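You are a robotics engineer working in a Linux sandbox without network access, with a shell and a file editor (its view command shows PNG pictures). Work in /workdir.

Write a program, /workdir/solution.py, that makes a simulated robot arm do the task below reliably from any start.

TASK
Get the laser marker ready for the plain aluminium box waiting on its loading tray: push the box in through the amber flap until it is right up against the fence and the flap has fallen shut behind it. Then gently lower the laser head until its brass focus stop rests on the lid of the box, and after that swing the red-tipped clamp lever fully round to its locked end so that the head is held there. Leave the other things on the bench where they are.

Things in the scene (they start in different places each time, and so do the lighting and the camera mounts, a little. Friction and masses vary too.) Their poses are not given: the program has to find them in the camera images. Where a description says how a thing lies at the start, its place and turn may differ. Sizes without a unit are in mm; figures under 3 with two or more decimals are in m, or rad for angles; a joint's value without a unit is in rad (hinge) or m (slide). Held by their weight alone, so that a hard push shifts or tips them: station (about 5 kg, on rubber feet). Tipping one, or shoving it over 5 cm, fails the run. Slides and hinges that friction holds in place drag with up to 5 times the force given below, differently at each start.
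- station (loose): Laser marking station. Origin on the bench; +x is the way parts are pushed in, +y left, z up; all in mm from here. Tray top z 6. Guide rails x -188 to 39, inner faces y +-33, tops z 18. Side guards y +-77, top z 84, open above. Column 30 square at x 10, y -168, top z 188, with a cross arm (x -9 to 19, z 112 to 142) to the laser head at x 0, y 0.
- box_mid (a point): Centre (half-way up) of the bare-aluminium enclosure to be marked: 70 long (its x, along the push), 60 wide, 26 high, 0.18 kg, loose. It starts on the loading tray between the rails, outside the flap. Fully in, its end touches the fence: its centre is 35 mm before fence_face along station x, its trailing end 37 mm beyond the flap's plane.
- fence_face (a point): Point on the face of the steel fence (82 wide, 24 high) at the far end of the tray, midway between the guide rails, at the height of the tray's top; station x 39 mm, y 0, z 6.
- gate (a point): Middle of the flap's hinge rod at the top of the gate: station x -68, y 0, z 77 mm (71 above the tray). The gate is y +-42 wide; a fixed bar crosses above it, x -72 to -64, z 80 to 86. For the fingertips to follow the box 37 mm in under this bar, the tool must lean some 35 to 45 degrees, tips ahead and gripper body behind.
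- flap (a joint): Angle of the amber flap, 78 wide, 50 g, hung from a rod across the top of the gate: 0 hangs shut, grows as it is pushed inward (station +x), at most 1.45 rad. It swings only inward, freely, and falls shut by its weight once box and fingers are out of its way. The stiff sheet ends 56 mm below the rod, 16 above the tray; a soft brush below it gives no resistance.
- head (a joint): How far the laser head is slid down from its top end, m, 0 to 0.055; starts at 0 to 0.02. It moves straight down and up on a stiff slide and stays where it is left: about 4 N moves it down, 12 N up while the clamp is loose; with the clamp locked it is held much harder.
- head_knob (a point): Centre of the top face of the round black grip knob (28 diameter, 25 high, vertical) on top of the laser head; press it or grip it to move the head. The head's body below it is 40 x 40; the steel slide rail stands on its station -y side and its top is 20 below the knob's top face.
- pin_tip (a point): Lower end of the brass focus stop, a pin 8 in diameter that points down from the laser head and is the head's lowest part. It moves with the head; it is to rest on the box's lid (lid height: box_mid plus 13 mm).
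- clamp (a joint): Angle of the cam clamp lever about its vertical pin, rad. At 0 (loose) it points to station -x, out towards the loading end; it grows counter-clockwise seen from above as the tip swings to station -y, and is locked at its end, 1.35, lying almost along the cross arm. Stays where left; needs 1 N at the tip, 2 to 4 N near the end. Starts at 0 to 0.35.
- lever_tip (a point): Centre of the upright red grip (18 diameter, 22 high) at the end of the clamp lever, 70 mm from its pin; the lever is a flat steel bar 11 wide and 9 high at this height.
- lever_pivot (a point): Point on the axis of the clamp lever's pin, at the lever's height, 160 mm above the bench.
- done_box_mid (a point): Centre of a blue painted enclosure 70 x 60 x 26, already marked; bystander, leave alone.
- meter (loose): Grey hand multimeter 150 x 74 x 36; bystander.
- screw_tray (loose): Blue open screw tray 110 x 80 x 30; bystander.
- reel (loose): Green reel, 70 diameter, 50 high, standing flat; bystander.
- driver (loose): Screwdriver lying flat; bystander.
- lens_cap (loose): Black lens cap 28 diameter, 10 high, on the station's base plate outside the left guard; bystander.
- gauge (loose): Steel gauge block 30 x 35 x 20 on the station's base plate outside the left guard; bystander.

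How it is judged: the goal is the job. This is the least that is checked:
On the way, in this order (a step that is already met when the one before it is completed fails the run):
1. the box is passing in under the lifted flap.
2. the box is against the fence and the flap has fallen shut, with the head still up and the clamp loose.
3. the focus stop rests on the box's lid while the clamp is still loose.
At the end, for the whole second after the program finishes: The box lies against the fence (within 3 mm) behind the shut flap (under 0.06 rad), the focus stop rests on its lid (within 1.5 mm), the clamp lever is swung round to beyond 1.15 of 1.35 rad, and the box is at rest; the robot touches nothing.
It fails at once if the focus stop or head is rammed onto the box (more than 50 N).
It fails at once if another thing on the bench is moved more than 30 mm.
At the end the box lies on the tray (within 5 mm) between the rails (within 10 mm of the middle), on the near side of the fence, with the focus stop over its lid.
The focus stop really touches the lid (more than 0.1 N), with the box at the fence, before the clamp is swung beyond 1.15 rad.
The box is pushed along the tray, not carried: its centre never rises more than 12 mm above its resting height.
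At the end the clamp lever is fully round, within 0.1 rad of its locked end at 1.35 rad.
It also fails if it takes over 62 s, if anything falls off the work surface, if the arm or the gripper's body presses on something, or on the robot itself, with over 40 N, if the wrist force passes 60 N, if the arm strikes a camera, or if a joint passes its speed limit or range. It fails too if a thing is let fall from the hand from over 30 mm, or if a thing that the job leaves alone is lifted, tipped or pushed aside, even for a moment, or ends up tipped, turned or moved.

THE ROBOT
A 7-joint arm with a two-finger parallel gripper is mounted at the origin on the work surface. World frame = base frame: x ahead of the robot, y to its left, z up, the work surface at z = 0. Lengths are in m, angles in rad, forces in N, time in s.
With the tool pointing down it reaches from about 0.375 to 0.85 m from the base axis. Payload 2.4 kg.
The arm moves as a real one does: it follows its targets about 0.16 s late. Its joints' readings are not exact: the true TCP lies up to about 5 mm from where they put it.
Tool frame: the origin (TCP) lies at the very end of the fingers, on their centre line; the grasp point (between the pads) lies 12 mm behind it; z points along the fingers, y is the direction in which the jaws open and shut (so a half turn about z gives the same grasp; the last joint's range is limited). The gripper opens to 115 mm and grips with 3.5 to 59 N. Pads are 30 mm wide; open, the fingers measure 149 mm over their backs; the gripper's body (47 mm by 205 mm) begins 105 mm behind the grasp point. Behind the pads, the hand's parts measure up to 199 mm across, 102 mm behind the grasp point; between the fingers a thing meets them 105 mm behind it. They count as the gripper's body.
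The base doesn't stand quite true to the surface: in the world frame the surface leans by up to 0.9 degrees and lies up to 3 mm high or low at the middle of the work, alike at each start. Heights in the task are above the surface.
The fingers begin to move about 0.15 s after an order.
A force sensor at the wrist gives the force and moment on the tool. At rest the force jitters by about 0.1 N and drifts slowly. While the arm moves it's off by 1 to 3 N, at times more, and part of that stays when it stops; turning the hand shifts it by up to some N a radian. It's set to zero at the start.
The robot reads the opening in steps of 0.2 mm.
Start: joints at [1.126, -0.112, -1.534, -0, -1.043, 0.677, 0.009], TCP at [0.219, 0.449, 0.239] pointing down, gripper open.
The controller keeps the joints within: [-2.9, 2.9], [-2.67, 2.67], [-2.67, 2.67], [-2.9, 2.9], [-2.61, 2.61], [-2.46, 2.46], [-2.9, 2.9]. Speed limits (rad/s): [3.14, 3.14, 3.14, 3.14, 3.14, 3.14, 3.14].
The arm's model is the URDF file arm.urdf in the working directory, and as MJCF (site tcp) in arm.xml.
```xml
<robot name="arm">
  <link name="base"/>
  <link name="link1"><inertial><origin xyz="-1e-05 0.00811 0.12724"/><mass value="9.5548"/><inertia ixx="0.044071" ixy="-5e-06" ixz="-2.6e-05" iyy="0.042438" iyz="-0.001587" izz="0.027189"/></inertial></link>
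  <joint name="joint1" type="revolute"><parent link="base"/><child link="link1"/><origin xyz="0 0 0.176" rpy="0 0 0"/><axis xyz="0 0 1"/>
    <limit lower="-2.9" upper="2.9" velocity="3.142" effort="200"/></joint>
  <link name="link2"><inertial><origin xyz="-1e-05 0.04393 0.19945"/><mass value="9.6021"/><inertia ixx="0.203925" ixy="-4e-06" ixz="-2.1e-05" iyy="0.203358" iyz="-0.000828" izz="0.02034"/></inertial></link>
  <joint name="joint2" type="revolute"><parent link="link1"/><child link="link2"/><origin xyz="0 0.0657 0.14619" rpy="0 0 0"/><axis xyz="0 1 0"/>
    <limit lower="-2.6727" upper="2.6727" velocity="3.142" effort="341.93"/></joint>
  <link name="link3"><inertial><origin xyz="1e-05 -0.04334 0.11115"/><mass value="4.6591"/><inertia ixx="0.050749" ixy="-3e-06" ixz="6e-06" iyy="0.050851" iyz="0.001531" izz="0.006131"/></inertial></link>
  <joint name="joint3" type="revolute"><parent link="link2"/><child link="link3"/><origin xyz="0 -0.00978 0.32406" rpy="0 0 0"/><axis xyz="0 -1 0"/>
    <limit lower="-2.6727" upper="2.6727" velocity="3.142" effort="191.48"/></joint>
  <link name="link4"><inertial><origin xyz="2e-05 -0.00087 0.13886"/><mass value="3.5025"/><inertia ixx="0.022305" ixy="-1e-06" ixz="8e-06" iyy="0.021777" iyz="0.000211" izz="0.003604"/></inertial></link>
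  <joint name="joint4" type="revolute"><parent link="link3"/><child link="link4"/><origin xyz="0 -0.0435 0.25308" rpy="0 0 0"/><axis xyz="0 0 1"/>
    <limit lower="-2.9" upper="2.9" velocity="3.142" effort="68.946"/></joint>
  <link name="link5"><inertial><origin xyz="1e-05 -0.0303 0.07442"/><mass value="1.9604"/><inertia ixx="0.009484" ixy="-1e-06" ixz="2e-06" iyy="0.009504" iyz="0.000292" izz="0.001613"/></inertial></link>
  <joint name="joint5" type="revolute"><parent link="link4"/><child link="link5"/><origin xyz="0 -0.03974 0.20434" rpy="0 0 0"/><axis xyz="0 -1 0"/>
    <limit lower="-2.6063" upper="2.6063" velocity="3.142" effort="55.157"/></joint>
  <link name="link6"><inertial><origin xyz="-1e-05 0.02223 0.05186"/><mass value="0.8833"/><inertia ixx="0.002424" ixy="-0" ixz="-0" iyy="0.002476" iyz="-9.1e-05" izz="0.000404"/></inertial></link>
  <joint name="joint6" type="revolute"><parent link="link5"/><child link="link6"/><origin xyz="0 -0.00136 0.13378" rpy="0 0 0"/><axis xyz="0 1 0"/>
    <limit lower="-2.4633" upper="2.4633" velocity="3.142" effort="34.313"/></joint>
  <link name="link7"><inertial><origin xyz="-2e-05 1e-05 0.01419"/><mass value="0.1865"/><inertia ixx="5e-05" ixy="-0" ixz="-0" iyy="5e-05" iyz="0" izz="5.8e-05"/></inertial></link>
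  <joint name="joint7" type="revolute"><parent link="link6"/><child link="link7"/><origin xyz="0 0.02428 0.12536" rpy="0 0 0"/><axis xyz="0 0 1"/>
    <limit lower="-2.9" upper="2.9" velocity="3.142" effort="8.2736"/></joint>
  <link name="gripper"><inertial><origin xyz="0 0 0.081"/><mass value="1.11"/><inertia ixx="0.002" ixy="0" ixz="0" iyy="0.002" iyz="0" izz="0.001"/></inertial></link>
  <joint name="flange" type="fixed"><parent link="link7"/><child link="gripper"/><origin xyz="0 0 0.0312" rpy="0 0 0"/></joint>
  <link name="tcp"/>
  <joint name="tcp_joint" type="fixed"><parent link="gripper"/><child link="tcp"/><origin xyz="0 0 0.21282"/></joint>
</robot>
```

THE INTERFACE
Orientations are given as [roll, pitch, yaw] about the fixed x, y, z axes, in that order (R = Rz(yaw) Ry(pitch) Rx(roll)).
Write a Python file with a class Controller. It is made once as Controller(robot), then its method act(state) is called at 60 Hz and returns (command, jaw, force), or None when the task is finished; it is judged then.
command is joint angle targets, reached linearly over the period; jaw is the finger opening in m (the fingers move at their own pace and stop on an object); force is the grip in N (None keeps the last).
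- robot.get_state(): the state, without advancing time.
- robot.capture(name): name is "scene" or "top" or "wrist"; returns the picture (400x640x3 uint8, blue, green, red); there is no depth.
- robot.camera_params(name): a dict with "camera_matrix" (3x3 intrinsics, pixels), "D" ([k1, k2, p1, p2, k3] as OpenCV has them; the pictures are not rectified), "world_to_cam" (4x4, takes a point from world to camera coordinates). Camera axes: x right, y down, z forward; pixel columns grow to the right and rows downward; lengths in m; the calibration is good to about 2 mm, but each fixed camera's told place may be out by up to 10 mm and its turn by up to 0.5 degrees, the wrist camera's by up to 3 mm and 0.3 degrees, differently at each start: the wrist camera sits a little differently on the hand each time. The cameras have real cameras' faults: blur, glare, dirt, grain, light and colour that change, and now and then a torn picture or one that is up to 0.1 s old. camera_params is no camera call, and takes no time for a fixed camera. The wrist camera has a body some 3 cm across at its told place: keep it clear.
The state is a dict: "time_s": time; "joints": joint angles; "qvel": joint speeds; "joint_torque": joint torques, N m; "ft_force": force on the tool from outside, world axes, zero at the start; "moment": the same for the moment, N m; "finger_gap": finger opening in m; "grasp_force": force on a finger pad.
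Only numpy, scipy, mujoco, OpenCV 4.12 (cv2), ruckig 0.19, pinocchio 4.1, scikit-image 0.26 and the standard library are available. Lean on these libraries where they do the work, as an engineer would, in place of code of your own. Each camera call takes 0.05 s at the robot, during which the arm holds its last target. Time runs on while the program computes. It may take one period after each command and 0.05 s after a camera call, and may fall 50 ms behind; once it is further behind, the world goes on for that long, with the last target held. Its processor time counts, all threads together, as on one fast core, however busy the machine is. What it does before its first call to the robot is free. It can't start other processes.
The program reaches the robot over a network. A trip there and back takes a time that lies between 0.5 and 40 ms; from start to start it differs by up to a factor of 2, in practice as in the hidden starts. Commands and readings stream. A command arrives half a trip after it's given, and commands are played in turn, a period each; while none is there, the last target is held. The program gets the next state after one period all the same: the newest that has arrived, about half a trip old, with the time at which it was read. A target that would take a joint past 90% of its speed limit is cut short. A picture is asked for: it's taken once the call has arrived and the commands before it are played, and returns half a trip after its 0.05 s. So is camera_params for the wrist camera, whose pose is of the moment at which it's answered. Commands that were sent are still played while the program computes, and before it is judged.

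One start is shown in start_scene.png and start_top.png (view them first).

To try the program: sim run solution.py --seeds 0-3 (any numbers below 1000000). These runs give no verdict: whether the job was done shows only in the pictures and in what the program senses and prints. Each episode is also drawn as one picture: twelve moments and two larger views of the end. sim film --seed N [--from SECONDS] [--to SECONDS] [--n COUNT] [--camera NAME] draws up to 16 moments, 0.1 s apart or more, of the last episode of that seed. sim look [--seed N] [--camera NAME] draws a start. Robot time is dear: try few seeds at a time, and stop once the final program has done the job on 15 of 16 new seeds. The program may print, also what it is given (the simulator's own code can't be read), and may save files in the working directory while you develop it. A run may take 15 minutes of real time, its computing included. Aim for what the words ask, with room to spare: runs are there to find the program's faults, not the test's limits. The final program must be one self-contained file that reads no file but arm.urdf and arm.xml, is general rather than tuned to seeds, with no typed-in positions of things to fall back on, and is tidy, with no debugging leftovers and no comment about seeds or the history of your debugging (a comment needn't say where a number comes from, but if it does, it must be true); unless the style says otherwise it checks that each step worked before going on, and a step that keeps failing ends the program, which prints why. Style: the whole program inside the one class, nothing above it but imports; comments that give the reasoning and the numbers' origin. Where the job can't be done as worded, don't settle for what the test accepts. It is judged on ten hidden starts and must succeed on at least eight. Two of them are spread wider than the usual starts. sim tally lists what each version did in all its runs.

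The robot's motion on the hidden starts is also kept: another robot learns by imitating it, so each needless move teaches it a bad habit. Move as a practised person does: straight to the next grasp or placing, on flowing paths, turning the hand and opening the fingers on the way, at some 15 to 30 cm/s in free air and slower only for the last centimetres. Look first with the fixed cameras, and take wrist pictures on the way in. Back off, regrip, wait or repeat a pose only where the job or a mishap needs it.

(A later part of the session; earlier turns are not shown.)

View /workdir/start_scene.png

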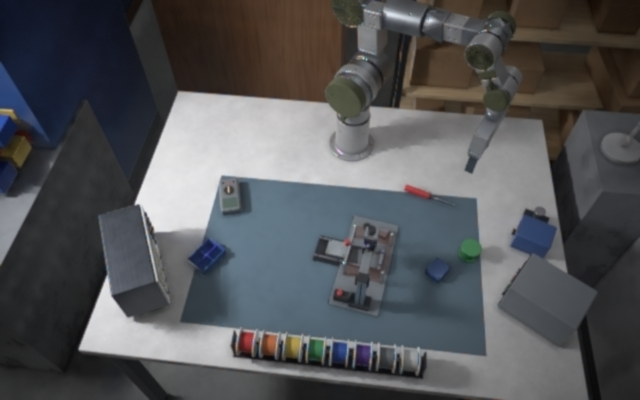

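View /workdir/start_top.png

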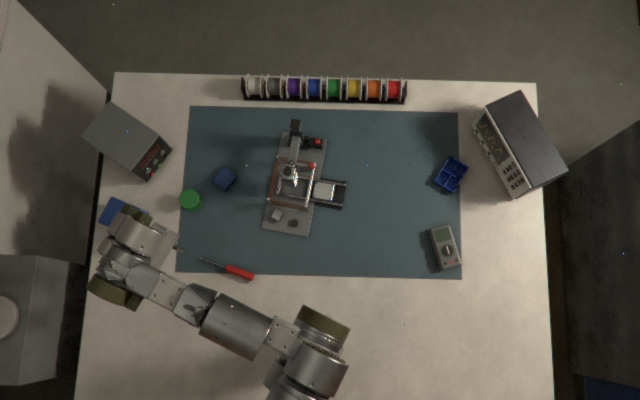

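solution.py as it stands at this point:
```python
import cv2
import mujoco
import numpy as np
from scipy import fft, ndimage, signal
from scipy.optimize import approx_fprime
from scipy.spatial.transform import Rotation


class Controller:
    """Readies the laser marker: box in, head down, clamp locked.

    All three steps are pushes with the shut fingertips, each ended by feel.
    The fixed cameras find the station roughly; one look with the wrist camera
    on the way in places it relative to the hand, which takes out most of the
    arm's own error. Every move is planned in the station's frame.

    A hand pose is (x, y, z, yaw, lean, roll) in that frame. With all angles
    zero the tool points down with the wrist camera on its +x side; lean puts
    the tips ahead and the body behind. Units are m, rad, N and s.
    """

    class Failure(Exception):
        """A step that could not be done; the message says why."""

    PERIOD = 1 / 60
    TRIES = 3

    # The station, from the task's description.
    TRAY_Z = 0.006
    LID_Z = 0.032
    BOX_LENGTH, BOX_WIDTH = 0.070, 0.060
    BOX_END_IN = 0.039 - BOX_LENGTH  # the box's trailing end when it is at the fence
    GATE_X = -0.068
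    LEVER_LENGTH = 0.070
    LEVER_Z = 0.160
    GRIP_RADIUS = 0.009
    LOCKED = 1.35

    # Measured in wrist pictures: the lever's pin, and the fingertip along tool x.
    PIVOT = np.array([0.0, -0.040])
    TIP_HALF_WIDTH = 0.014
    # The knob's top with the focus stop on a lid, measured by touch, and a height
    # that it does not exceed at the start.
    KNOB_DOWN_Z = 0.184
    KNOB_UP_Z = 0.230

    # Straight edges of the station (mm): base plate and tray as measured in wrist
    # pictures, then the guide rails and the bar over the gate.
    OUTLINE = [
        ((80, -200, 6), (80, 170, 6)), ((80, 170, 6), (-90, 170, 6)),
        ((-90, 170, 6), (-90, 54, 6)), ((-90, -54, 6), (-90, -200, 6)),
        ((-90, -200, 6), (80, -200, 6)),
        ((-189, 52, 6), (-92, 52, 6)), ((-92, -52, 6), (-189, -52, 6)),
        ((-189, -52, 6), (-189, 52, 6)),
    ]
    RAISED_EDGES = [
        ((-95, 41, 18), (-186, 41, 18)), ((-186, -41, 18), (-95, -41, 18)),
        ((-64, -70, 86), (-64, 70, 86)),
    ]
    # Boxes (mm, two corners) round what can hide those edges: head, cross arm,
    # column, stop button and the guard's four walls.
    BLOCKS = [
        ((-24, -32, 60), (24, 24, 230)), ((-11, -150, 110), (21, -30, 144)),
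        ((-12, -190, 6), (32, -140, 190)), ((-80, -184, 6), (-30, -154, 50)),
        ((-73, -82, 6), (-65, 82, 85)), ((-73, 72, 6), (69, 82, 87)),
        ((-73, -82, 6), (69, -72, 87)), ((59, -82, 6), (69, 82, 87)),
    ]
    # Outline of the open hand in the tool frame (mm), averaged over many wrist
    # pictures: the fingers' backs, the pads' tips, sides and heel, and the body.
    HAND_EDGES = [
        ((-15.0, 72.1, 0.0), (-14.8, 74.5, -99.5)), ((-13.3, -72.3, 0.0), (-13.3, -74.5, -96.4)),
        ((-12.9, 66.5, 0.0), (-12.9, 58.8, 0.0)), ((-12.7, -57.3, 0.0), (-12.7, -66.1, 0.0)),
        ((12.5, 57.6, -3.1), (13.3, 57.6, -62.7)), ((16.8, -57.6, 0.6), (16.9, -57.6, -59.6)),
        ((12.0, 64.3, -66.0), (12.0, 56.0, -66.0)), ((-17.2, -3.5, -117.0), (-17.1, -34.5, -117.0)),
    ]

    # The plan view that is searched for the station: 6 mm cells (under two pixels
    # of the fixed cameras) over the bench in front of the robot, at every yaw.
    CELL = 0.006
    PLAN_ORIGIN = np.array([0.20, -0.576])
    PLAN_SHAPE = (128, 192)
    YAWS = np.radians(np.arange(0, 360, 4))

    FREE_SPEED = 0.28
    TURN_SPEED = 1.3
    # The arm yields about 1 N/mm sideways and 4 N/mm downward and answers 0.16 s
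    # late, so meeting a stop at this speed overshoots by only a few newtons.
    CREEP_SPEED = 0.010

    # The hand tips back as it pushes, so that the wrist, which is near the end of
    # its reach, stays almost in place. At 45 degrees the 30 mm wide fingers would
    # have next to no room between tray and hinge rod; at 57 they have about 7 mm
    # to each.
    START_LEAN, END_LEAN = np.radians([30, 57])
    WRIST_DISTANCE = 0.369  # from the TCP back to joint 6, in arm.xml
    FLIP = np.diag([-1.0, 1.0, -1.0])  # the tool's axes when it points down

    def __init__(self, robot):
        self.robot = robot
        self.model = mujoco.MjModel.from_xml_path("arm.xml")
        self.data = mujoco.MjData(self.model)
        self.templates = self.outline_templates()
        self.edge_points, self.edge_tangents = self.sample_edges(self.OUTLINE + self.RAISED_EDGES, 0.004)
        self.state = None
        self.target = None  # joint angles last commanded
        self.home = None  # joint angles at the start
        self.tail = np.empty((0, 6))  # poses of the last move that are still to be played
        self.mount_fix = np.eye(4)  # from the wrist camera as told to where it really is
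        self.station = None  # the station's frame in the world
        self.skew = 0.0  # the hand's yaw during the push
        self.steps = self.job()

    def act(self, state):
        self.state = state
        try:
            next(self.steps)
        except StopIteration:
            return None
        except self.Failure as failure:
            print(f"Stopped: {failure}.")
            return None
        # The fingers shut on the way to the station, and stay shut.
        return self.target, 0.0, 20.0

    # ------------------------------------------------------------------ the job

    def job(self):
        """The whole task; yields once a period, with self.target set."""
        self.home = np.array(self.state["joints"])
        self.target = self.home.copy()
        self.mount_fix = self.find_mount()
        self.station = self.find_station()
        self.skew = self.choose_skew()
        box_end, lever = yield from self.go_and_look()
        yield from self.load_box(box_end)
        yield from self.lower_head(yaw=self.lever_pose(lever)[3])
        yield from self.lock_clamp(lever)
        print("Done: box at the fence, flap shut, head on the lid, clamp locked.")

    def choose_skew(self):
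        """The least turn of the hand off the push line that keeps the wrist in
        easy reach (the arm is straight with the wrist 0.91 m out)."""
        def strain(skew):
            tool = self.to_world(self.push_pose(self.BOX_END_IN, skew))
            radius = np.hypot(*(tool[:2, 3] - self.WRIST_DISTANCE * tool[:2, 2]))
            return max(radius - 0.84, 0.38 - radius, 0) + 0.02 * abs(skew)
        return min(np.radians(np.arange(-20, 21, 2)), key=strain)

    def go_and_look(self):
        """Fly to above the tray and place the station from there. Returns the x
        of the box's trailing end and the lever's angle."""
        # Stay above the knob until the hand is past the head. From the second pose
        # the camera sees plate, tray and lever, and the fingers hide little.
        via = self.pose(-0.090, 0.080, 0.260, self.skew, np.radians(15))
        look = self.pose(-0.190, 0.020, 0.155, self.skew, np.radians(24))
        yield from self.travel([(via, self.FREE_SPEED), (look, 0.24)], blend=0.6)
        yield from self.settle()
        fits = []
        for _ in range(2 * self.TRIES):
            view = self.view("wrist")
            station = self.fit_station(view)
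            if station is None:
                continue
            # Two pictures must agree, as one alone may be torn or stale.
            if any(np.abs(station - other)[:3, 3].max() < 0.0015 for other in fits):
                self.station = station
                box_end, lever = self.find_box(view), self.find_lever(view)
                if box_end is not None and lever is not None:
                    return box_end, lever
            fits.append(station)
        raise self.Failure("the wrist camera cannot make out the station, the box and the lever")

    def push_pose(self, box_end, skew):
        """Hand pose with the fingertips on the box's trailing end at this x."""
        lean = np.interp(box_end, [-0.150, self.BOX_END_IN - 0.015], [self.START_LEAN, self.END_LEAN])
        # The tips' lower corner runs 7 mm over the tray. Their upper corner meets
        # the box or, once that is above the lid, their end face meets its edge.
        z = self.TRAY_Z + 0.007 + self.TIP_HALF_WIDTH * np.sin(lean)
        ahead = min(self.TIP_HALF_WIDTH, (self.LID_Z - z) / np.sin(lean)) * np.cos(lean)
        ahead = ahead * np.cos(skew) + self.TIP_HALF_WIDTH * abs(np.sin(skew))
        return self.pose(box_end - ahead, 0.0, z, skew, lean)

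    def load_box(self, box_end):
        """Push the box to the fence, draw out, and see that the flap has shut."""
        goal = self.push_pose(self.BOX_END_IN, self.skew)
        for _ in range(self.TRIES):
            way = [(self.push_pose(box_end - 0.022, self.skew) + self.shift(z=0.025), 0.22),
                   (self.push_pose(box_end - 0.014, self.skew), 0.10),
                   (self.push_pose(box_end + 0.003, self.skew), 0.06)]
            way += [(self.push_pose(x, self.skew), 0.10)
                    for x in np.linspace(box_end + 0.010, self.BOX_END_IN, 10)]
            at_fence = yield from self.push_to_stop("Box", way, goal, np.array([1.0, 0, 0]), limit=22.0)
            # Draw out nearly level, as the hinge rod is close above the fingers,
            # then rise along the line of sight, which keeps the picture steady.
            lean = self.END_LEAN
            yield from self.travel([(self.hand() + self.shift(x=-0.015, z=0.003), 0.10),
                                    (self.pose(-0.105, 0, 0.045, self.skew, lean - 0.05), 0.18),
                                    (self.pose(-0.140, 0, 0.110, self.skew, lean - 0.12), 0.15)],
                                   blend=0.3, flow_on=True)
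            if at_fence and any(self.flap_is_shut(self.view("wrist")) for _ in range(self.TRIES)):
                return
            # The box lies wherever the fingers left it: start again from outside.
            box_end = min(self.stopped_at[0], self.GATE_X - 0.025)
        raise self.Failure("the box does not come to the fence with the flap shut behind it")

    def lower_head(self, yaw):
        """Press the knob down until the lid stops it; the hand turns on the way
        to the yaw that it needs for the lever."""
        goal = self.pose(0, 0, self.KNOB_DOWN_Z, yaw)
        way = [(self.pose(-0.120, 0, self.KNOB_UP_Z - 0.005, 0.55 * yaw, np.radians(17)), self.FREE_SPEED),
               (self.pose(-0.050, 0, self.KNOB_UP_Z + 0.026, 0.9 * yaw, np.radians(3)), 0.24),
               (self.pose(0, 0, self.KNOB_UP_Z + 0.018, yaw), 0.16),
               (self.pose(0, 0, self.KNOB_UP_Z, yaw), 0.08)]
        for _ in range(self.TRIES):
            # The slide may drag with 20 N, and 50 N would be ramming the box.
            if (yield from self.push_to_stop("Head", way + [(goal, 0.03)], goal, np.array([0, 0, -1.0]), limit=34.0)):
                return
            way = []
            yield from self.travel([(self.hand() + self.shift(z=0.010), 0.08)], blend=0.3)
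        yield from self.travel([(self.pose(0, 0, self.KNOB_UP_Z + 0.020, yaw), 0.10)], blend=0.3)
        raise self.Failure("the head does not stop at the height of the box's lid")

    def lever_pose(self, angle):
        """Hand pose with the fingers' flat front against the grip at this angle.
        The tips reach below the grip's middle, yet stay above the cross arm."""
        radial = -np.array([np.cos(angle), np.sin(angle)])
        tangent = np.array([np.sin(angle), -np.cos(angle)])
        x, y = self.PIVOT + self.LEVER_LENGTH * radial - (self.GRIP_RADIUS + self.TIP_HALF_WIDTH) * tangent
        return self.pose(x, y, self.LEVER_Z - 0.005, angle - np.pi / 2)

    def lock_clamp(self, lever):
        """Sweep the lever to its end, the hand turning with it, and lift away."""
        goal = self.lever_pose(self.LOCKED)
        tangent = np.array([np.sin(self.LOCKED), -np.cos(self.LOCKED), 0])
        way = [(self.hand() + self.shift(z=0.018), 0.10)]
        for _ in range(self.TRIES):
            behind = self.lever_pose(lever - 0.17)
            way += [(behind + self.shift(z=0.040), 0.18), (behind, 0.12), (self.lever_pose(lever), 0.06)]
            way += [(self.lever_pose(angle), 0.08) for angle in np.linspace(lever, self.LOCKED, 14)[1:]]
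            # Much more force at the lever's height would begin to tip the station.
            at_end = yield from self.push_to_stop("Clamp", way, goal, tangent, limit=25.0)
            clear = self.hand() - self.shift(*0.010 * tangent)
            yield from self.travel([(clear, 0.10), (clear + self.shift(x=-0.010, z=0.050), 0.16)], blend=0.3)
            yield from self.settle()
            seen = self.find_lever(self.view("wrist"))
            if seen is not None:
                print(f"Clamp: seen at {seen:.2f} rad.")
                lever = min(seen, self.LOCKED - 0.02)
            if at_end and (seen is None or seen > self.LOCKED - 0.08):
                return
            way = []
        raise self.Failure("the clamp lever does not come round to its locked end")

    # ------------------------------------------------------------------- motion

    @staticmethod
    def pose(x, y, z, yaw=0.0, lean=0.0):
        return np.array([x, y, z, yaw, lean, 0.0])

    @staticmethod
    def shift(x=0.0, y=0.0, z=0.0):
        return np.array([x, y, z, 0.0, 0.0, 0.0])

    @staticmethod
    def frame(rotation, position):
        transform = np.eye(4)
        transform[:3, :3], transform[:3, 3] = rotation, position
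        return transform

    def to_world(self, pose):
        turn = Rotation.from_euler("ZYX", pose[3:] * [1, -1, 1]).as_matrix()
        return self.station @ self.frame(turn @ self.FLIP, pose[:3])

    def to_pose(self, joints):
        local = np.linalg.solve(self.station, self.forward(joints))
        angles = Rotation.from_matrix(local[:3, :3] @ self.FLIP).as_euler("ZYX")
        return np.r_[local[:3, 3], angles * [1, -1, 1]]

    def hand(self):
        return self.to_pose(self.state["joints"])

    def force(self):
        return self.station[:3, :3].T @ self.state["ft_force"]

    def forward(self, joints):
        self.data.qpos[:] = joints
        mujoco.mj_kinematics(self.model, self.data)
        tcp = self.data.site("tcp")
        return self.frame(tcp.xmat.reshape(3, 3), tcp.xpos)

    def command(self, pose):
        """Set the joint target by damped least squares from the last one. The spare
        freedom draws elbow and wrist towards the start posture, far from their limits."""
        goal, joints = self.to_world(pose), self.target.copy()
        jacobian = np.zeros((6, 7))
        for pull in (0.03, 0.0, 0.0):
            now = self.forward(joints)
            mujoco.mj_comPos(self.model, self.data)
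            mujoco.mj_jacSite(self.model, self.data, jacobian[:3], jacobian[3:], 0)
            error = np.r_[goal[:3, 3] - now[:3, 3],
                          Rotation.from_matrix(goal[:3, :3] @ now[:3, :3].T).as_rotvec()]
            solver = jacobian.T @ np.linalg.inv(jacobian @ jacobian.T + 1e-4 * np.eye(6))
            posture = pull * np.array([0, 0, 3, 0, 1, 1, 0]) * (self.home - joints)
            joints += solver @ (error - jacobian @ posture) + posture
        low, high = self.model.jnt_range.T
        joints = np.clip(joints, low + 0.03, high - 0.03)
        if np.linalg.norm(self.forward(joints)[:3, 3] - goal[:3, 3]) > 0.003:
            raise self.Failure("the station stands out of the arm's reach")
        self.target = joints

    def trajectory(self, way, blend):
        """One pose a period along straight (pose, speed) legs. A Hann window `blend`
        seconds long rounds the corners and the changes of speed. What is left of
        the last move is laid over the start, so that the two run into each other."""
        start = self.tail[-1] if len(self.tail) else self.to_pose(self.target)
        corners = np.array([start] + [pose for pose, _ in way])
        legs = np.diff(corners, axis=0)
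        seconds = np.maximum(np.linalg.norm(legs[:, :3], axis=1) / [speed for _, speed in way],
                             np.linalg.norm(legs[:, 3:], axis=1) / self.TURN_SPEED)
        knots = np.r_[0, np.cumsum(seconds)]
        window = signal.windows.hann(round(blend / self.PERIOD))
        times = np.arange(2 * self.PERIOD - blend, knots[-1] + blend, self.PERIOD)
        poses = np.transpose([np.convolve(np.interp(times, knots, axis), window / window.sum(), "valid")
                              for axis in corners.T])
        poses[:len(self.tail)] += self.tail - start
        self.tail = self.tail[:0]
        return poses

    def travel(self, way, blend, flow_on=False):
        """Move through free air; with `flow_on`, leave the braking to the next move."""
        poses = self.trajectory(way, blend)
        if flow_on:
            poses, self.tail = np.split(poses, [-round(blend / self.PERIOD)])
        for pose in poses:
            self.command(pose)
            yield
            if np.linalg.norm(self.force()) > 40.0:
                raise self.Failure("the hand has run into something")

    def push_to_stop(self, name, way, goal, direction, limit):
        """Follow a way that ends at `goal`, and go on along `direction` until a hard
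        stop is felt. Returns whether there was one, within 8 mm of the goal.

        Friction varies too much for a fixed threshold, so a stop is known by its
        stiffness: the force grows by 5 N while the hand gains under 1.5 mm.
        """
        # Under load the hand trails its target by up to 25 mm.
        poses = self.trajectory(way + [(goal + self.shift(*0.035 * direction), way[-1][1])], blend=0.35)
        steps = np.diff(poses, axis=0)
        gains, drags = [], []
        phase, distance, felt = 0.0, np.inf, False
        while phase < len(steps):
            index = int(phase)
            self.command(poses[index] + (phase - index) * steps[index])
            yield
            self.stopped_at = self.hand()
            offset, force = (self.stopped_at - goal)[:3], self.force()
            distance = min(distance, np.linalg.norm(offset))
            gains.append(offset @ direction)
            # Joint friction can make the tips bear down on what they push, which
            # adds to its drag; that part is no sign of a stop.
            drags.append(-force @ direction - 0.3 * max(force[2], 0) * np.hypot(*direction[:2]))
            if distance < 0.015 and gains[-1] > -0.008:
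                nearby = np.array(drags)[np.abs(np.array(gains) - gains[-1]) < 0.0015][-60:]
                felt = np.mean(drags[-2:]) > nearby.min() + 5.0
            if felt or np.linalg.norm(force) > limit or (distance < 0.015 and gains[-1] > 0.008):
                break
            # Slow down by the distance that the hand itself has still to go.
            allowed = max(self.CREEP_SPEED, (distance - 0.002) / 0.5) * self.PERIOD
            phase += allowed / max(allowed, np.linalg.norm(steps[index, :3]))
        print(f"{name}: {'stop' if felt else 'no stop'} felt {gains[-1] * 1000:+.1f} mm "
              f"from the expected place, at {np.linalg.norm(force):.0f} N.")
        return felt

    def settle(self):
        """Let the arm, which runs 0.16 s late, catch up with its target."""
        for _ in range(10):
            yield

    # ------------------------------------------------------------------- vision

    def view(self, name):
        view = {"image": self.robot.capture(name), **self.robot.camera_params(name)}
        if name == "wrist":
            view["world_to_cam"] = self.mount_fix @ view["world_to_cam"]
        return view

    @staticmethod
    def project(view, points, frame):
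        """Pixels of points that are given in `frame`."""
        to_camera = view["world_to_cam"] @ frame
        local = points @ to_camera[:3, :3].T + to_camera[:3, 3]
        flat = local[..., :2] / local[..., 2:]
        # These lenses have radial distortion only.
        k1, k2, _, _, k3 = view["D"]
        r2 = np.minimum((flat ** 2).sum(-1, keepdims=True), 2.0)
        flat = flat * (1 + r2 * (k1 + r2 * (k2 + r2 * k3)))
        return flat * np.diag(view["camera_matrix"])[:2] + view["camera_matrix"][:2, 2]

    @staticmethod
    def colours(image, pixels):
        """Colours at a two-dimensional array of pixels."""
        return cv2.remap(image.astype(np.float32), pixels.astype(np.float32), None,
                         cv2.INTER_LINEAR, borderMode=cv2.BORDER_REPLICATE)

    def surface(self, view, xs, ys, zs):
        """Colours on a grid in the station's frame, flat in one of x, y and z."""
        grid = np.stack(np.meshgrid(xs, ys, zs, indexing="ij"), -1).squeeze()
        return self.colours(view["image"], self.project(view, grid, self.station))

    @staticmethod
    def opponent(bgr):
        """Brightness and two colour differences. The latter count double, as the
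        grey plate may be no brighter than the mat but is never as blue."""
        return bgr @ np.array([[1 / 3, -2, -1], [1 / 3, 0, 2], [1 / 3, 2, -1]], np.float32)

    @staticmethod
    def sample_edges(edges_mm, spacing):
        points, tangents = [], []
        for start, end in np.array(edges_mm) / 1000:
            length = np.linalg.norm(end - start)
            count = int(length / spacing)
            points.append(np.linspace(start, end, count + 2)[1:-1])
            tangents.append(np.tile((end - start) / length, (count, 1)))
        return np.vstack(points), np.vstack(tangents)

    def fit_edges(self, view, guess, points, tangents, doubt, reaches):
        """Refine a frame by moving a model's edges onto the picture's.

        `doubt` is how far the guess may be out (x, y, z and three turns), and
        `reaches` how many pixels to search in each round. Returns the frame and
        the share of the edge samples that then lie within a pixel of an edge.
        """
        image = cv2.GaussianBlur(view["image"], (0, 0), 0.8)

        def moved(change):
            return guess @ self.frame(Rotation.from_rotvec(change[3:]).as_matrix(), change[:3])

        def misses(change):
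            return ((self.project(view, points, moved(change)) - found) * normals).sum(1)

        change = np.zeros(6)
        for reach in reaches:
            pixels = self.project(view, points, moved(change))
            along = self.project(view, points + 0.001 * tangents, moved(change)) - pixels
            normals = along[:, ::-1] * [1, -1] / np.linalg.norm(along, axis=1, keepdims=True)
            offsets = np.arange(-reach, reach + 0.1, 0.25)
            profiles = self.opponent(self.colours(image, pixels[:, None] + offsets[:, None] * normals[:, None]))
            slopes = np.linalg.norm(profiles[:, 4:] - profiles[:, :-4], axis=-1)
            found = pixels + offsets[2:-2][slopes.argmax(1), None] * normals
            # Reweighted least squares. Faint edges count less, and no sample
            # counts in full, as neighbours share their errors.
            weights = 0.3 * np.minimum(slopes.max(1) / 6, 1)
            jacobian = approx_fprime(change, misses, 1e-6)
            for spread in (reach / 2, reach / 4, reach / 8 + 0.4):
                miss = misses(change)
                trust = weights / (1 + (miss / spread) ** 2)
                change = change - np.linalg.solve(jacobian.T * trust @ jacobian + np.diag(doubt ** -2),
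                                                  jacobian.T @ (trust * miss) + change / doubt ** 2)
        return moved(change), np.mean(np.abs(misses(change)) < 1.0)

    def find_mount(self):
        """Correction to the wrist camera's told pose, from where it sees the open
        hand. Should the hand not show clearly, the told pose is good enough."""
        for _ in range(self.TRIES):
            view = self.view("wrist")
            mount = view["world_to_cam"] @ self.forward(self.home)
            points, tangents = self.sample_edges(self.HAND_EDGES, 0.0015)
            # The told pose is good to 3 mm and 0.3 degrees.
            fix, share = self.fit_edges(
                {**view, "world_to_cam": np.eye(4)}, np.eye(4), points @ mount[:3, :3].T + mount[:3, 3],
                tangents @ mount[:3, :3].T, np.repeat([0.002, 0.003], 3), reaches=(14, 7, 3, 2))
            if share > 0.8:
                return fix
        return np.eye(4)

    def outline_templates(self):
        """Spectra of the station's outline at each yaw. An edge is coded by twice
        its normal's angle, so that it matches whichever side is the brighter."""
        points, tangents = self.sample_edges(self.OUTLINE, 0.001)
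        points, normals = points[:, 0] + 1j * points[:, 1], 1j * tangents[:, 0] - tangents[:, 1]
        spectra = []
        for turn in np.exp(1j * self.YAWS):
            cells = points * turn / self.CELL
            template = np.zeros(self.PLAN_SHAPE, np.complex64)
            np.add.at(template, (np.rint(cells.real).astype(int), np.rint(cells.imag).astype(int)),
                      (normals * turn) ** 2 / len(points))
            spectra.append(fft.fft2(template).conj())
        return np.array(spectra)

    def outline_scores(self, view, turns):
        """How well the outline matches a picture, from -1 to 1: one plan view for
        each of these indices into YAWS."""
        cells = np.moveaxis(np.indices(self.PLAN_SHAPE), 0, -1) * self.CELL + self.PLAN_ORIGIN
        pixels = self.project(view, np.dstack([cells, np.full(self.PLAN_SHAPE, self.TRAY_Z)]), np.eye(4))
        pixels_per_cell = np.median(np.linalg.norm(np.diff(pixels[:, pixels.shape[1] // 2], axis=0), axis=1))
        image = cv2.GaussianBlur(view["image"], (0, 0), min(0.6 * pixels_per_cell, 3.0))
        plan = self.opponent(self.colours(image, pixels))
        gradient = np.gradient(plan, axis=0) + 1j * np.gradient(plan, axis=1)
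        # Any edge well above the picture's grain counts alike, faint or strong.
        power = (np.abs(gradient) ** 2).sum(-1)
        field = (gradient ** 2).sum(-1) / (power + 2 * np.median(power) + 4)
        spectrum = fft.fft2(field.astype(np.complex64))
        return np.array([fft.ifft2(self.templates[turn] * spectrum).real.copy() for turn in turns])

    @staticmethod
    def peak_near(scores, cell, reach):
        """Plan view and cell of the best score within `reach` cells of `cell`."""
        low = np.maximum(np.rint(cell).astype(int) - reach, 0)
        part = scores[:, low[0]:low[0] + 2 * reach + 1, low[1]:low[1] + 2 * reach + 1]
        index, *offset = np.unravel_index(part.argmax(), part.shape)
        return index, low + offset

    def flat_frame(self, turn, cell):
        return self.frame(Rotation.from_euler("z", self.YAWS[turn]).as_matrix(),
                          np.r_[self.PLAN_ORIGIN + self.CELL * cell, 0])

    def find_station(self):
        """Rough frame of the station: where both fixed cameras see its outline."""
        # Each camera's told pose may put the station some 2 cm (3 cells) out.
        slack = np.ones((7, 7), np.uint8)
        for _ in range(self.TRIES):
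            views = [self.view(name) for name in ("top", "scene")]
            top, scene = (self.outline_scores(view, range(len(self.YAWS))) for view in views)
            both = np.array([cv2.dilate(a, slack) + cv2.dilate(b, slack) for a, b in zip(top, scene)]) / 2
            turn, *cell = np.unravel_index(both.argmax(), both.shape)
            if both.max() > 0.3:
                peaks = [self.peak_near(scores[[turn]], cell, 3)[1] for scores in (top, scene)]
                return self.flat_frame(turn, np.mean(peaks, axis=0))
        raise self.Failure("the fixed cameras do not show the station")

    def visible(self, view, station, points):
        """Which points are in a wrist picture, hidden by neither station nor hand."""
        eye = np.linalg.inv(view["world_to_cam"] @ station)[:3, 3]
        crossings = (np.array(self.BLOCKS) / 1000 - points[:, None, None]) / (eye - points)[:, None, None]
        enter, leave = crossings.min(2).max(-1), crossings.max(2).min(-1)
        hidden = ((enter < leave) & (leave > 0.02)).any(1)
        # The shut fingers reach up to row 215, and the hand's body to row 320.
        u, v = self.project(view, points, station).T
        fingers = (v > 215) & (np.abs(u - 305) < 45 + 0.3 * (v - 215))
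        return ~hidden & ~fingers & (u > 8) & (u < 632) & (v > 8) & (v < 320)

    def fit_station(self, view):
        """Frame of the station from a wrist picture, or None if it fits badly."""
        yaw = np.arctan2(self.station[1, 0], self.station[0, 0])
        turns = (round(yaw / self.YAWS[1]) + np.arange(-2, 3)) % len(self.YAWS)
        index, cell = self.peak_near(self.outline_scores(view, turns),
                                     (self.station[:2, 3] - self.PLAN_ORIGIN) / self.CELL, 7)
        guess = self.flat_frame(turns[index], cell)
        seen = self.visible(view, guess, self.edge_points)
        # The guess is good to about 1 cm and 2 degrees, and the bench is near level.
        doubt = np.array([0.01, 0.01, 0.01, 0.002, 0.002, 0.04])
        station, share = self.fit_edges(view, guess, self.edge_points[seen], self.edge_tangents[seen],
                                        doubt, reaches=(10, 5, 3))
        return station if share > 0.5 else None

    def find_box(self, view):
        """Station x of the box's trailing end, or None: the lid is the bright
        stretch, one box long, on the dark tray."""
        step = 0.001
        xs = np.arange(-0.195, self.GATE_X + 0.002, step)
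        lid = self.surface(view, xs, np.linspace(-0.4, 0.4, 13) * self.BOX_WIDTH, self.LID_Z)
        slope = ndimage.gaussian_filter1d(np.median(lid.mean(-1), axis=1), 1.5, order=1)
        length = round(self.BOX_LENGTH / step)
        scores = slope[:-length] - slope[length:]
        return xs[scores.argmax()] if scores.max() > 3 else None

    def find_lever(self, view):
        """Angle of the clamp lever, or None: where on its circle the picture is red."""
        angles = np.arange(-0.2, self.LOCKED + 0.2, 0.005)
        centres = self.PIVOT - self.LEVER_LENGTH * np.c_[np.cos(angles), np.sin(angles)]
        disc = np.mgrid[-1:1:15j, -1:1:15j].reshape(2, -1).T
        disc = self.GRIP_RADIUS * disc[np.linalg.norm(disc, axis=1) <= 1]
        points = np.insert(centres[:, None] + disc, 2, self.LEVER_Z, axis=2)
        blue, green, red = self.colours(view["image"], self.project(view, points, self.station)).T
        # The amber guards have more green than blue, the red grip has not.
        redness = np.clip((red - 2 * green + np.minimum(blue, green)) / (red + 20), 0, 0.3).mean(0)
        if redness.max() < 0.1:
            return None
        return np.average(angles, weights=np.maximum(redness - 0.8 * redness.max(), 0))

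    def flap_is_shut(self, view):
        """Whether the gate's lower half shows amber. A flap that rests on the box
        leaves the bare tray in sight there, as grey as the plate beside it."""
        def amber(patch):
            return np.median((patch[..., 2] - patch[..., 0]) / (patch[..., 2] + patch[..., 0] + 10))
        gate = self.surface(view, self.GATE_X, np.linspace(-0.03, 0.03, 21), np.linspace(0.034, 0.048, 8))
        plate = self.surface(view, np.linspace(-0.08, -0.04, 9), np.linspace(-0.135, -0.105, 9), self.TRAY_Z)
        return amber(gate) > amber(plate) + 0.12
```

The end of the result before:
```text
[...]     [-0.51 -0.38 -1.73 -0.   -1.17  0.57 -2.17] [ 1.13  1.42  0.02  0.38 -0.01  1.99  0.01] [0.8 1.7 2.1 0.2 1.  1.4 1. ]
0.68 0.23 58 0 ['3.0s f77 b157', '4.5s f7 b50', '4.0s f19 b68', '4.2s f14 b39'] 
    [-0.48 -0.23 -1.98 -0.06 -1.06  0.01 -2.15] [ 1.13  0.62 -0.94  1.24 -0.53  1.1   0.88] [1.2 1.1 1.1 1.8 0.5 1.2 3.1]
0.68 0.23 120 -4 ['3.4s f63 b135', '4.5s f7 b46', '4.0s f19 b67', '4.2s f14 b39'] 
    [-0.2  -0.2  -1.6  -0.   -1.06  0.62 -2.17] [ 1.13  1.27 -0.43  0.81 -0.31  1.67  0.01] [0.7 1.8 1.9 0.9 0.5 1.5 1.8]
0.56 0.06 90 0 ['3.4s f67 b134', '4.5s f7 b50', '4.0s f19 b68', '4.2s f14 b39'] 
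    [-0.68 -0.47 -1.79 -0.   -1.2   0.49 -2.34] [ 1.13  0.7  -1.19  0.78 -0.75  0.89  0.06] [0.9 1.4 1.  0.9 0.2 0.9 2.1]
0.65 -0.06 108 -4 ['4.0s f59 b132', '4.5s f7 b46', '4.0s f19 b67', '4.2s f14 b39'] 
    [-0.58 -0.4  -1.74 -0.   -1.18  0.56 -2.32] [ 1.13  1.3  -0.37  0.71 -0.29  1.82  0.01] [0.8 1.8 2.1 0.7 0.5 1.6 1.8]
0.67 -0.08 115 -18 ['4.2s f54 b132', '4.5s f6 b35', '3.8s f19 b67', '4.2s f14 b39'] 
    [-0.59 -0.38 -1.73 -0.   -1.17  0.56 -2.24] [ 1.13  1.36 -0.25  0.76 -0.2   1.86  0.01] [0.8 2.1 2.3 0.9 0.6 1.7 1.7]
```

```bash
cd /workdir; python - <<'E'
s=open('solution.py').read()
s=s.replace("TURN_SPEED = 1.3","TURN_SPEED = 1.05").replace("np.radians([30, 57])","np.radians([24, 57])").replace("np.arange(-20, 21, 2)","np.arange(-26, 15, 2)")
s=s.replace("0.155, self.skew, np.radians(24))","0.155, self.skew, self.START_LEAN)")
s=s.replace("0.55 * yaw, np","0.5 * (self.skew + yaw), np").replace("radius - 0.84, 0.38 - radius","radius - 0.84, 0.36 - radius")
open('solution.py','w').write(s)
E
python dev/t2.py; cat solution.py dev/wrap.py > dev/d.py; sim run dev/d.py --seeds 2-4
```

```text
0.46 -0.11 58 0 ['3.6s f72 b139', '4.5s f7 b50', '4.3s f19 b67', '4.2s f14 b39'] 
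    [-1.25 -0.78 -1.96 -0.   -1.37  0.31 -2.42] [ 1.13  0.43 -1.45  0.78 -0.95  0.68  0.26] [1.3 1.3 0.7 0.8 0.3 0.6 1.9]
0.46 -0.11 120 0 ['4.0s f27 b132', '4.5s f7 b50', '4.3s f19 b67', '4.2s f14 b39'] 
    [-0.7  -0.59 -1.86 -0.   -1.29  0.54 -2.69] [ 1.13  1.04 -0.74  0.42 -0.59  1.62  0.01] [1.  1.2 1.1 0.4 0.4 1.  1.4]
0.46 0.23 58 14 ['2.4s f69 b139', '4.5s f6 b37', '4.5s f19 b67', '4.2s f14 b39'] 
    [-0.76 -0.83 -2.31 -0.07 -1.51 -0.02 -2.37] [ 1.13  0.14 -1.48  0.98 -0.97  0.68  1.  ] [1.7 1.5 0.7 1.3 0.4 0.7 2.6]
0.46 0.23 120 0 ['2.9s f45 b129', '4.5s f7 b50', '4.3s f19 b67', '4.2s f14 b39'] 
    [-0.29 -0.39 -1.73 -0.   -1.17  0.55 -2.42] [ 1.13  0.73 -1.22  0.69 -0.84  1.    0.01] [1.  1.2 0.9 0.7 0.3 0.7 1.6]
0.68 -0.11 58 0 ['3.9s f75 b149', '4.5s f7 b50', '4.3s f19 b67', '4.2s f14 b39'] 
    [-0.91 -0.45 -1.78 -0.01 -1.19  0.44 -2.17] [ 1.13  0.69 -0.87  0.95 -0.5   1.15  0.37] [0.8 1.1 0.7 0.9 0.3 0.7 1.7]
0.68 -0.11 120 -26 ['4.3s f49 b132', "the station stands out of the arm's reach"] 
    [-0.61 -0.38 -1.73 -0.   -1.17  0.56 -2.2 ] [ 1.13  1.58  0.03  0.79 -0.01  2.06  0.01] [0.8 1.2 2.  0.4 1.3 1.7 1. ]
0.68 0.23 58 0 ['3.0s f77 b157', '4.5s f7 b50', '4.3s f19 b67', '4.2s f14 b39'] 
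    [-0.48 -0.23 -1.97 -0.05 -1.06  0.03 -2.15] [ 1.13  0.62 -0.94  1.24 -0.53  1.1   0.88] [1.  0.9 0.9 1.5 0.4 0.9 2.5]
0.68 0.23 120 -4 ['3.4s f63 b135', '4.5s f7 b46', '4.2s f19 b68', '4.2s f14 b39'] 
    [-0.2  -0.2  -1.6  -0.   -1.06  0.62 -2.17] [ 1.13  1.27 -0.43  0.81 -0.31  1.67  0.01] [0.7 1.5 1.6 0.7 0.5 1.3 1.4]
0.56 0.06 90 0 ['3.4s f67 b134', '4.5s f7 b50', '4.3s f19 b67', '4.2s f14 b39'] 
    [-0.68 -0.47 -1.79 -0.   -1.2   0.52 -2.34] [ 1.13  0.7  -1.19  0.78 -0.75  0.89  0.06] [0.9 1.1 0.9 0.8 0.2 0.7 1.7]
0.65 -0.06 108 -4 ['4.0s f59 b132', '4.5s f7 b46', '4.2s f19 b68', '4.2s f14 b39'] 
    [-0.58 -0.4  -1.74 -0.   -1.18  0.56 -2.31] [ 1.13  1.3  -0.37  0.71 -0.28  1.83  0.01] [0.8 1.6 1.8 0.6 0.5 1.4 1.4]
0.67 -0.08 115 -18 ['4.2s f54 b132', '4.5s f6 b35', '4.0s f19 b68', '4.2s f14 b39'] 
    [-0.59 -0.38 -1.73 -0.   -1.17  0.56 -2.24] [ 1.13  1.36 -0.26  0.76 -0.21  1.86  0.01] [0.8 1.8 2.  0.7 0.6 1.5 1.4]
seed 2: ran (6.62 s, 0.2 s of it while the program computed)
  peaks (forces smoothed over 0.04 s; joint_speed as a share of its limit): {'wrist_N': 41.68, 'joint_speed': 0.31}
  printed:
    Box: no stop felt -149.6 mm from the expected place, at 23 N.
    Stopped: the hand has run into something.
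    {'box': -0.155, 'skew': 0.0, 'shares': [0.97, 0.6, 0.63]} [ 0.5822 -0.0302 -0.0154] [-0.01, -0.02, 74.44] 5
seed 3: ran (21.62 s, 0.12 s of it while the program computed)
  peaks (forces smoothed over 0.04 s; joint_speed as a share of its limit): {'wrist_N': 13.67, 'joint_speed': 0.49}
  printed:
    Box: stop felt +4.3 mm from the expected place, at 13 N.
    Head: stop felt -8.0 mm from the expected place, at 9 N.
    Clamp: stop felt -5.7 mm from the expected place, at 7 N.
    Clamp: seen at 1.26 rad.
    Clamp: stop felt +2.9 mm from the expected place, at 11 N.
    Clamp: seen at 1.35 rad.
    Done: box at the fence, flap shut, head on the lid, clamp locked.
    {'lever': 0.25, 'box': -0.167, 'skew': 0.0, 'shares': [1.0, 0.67, 0.87, 0.88]} [ 6.097e-01 -2.500e-02  3.000e-04] [0.03, 0.02, 92.68] 9
seed 4: ran (6.46 s, 0.05 s of it while the program computed)
  peaks (forces smoothed over 0.04 s; joint_speed as a share of its limit): {'wrist_N': 51.11, 'joint_speed': 0.34}
  printed:
    Box: no stop felt -147.8 mm from the expected place, at 23 N.
    Stopped: the hand has run into something.
    {'box': -0.157, 'skew': 0.0, 'shares': [0.98, 0.66, 0.52]} [ 0.5408 -0.0365 -0.0131] [-0.03, 0.02, 74.0] 5
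seed 2 drawn, picture: /workdir/pics/film_7_2.png
seed 3 drawn, picture: /workdir/pics/film_7_3.png
seed 4 drawn, picture: /workdir/pics/film_7_4.png
3 run
```

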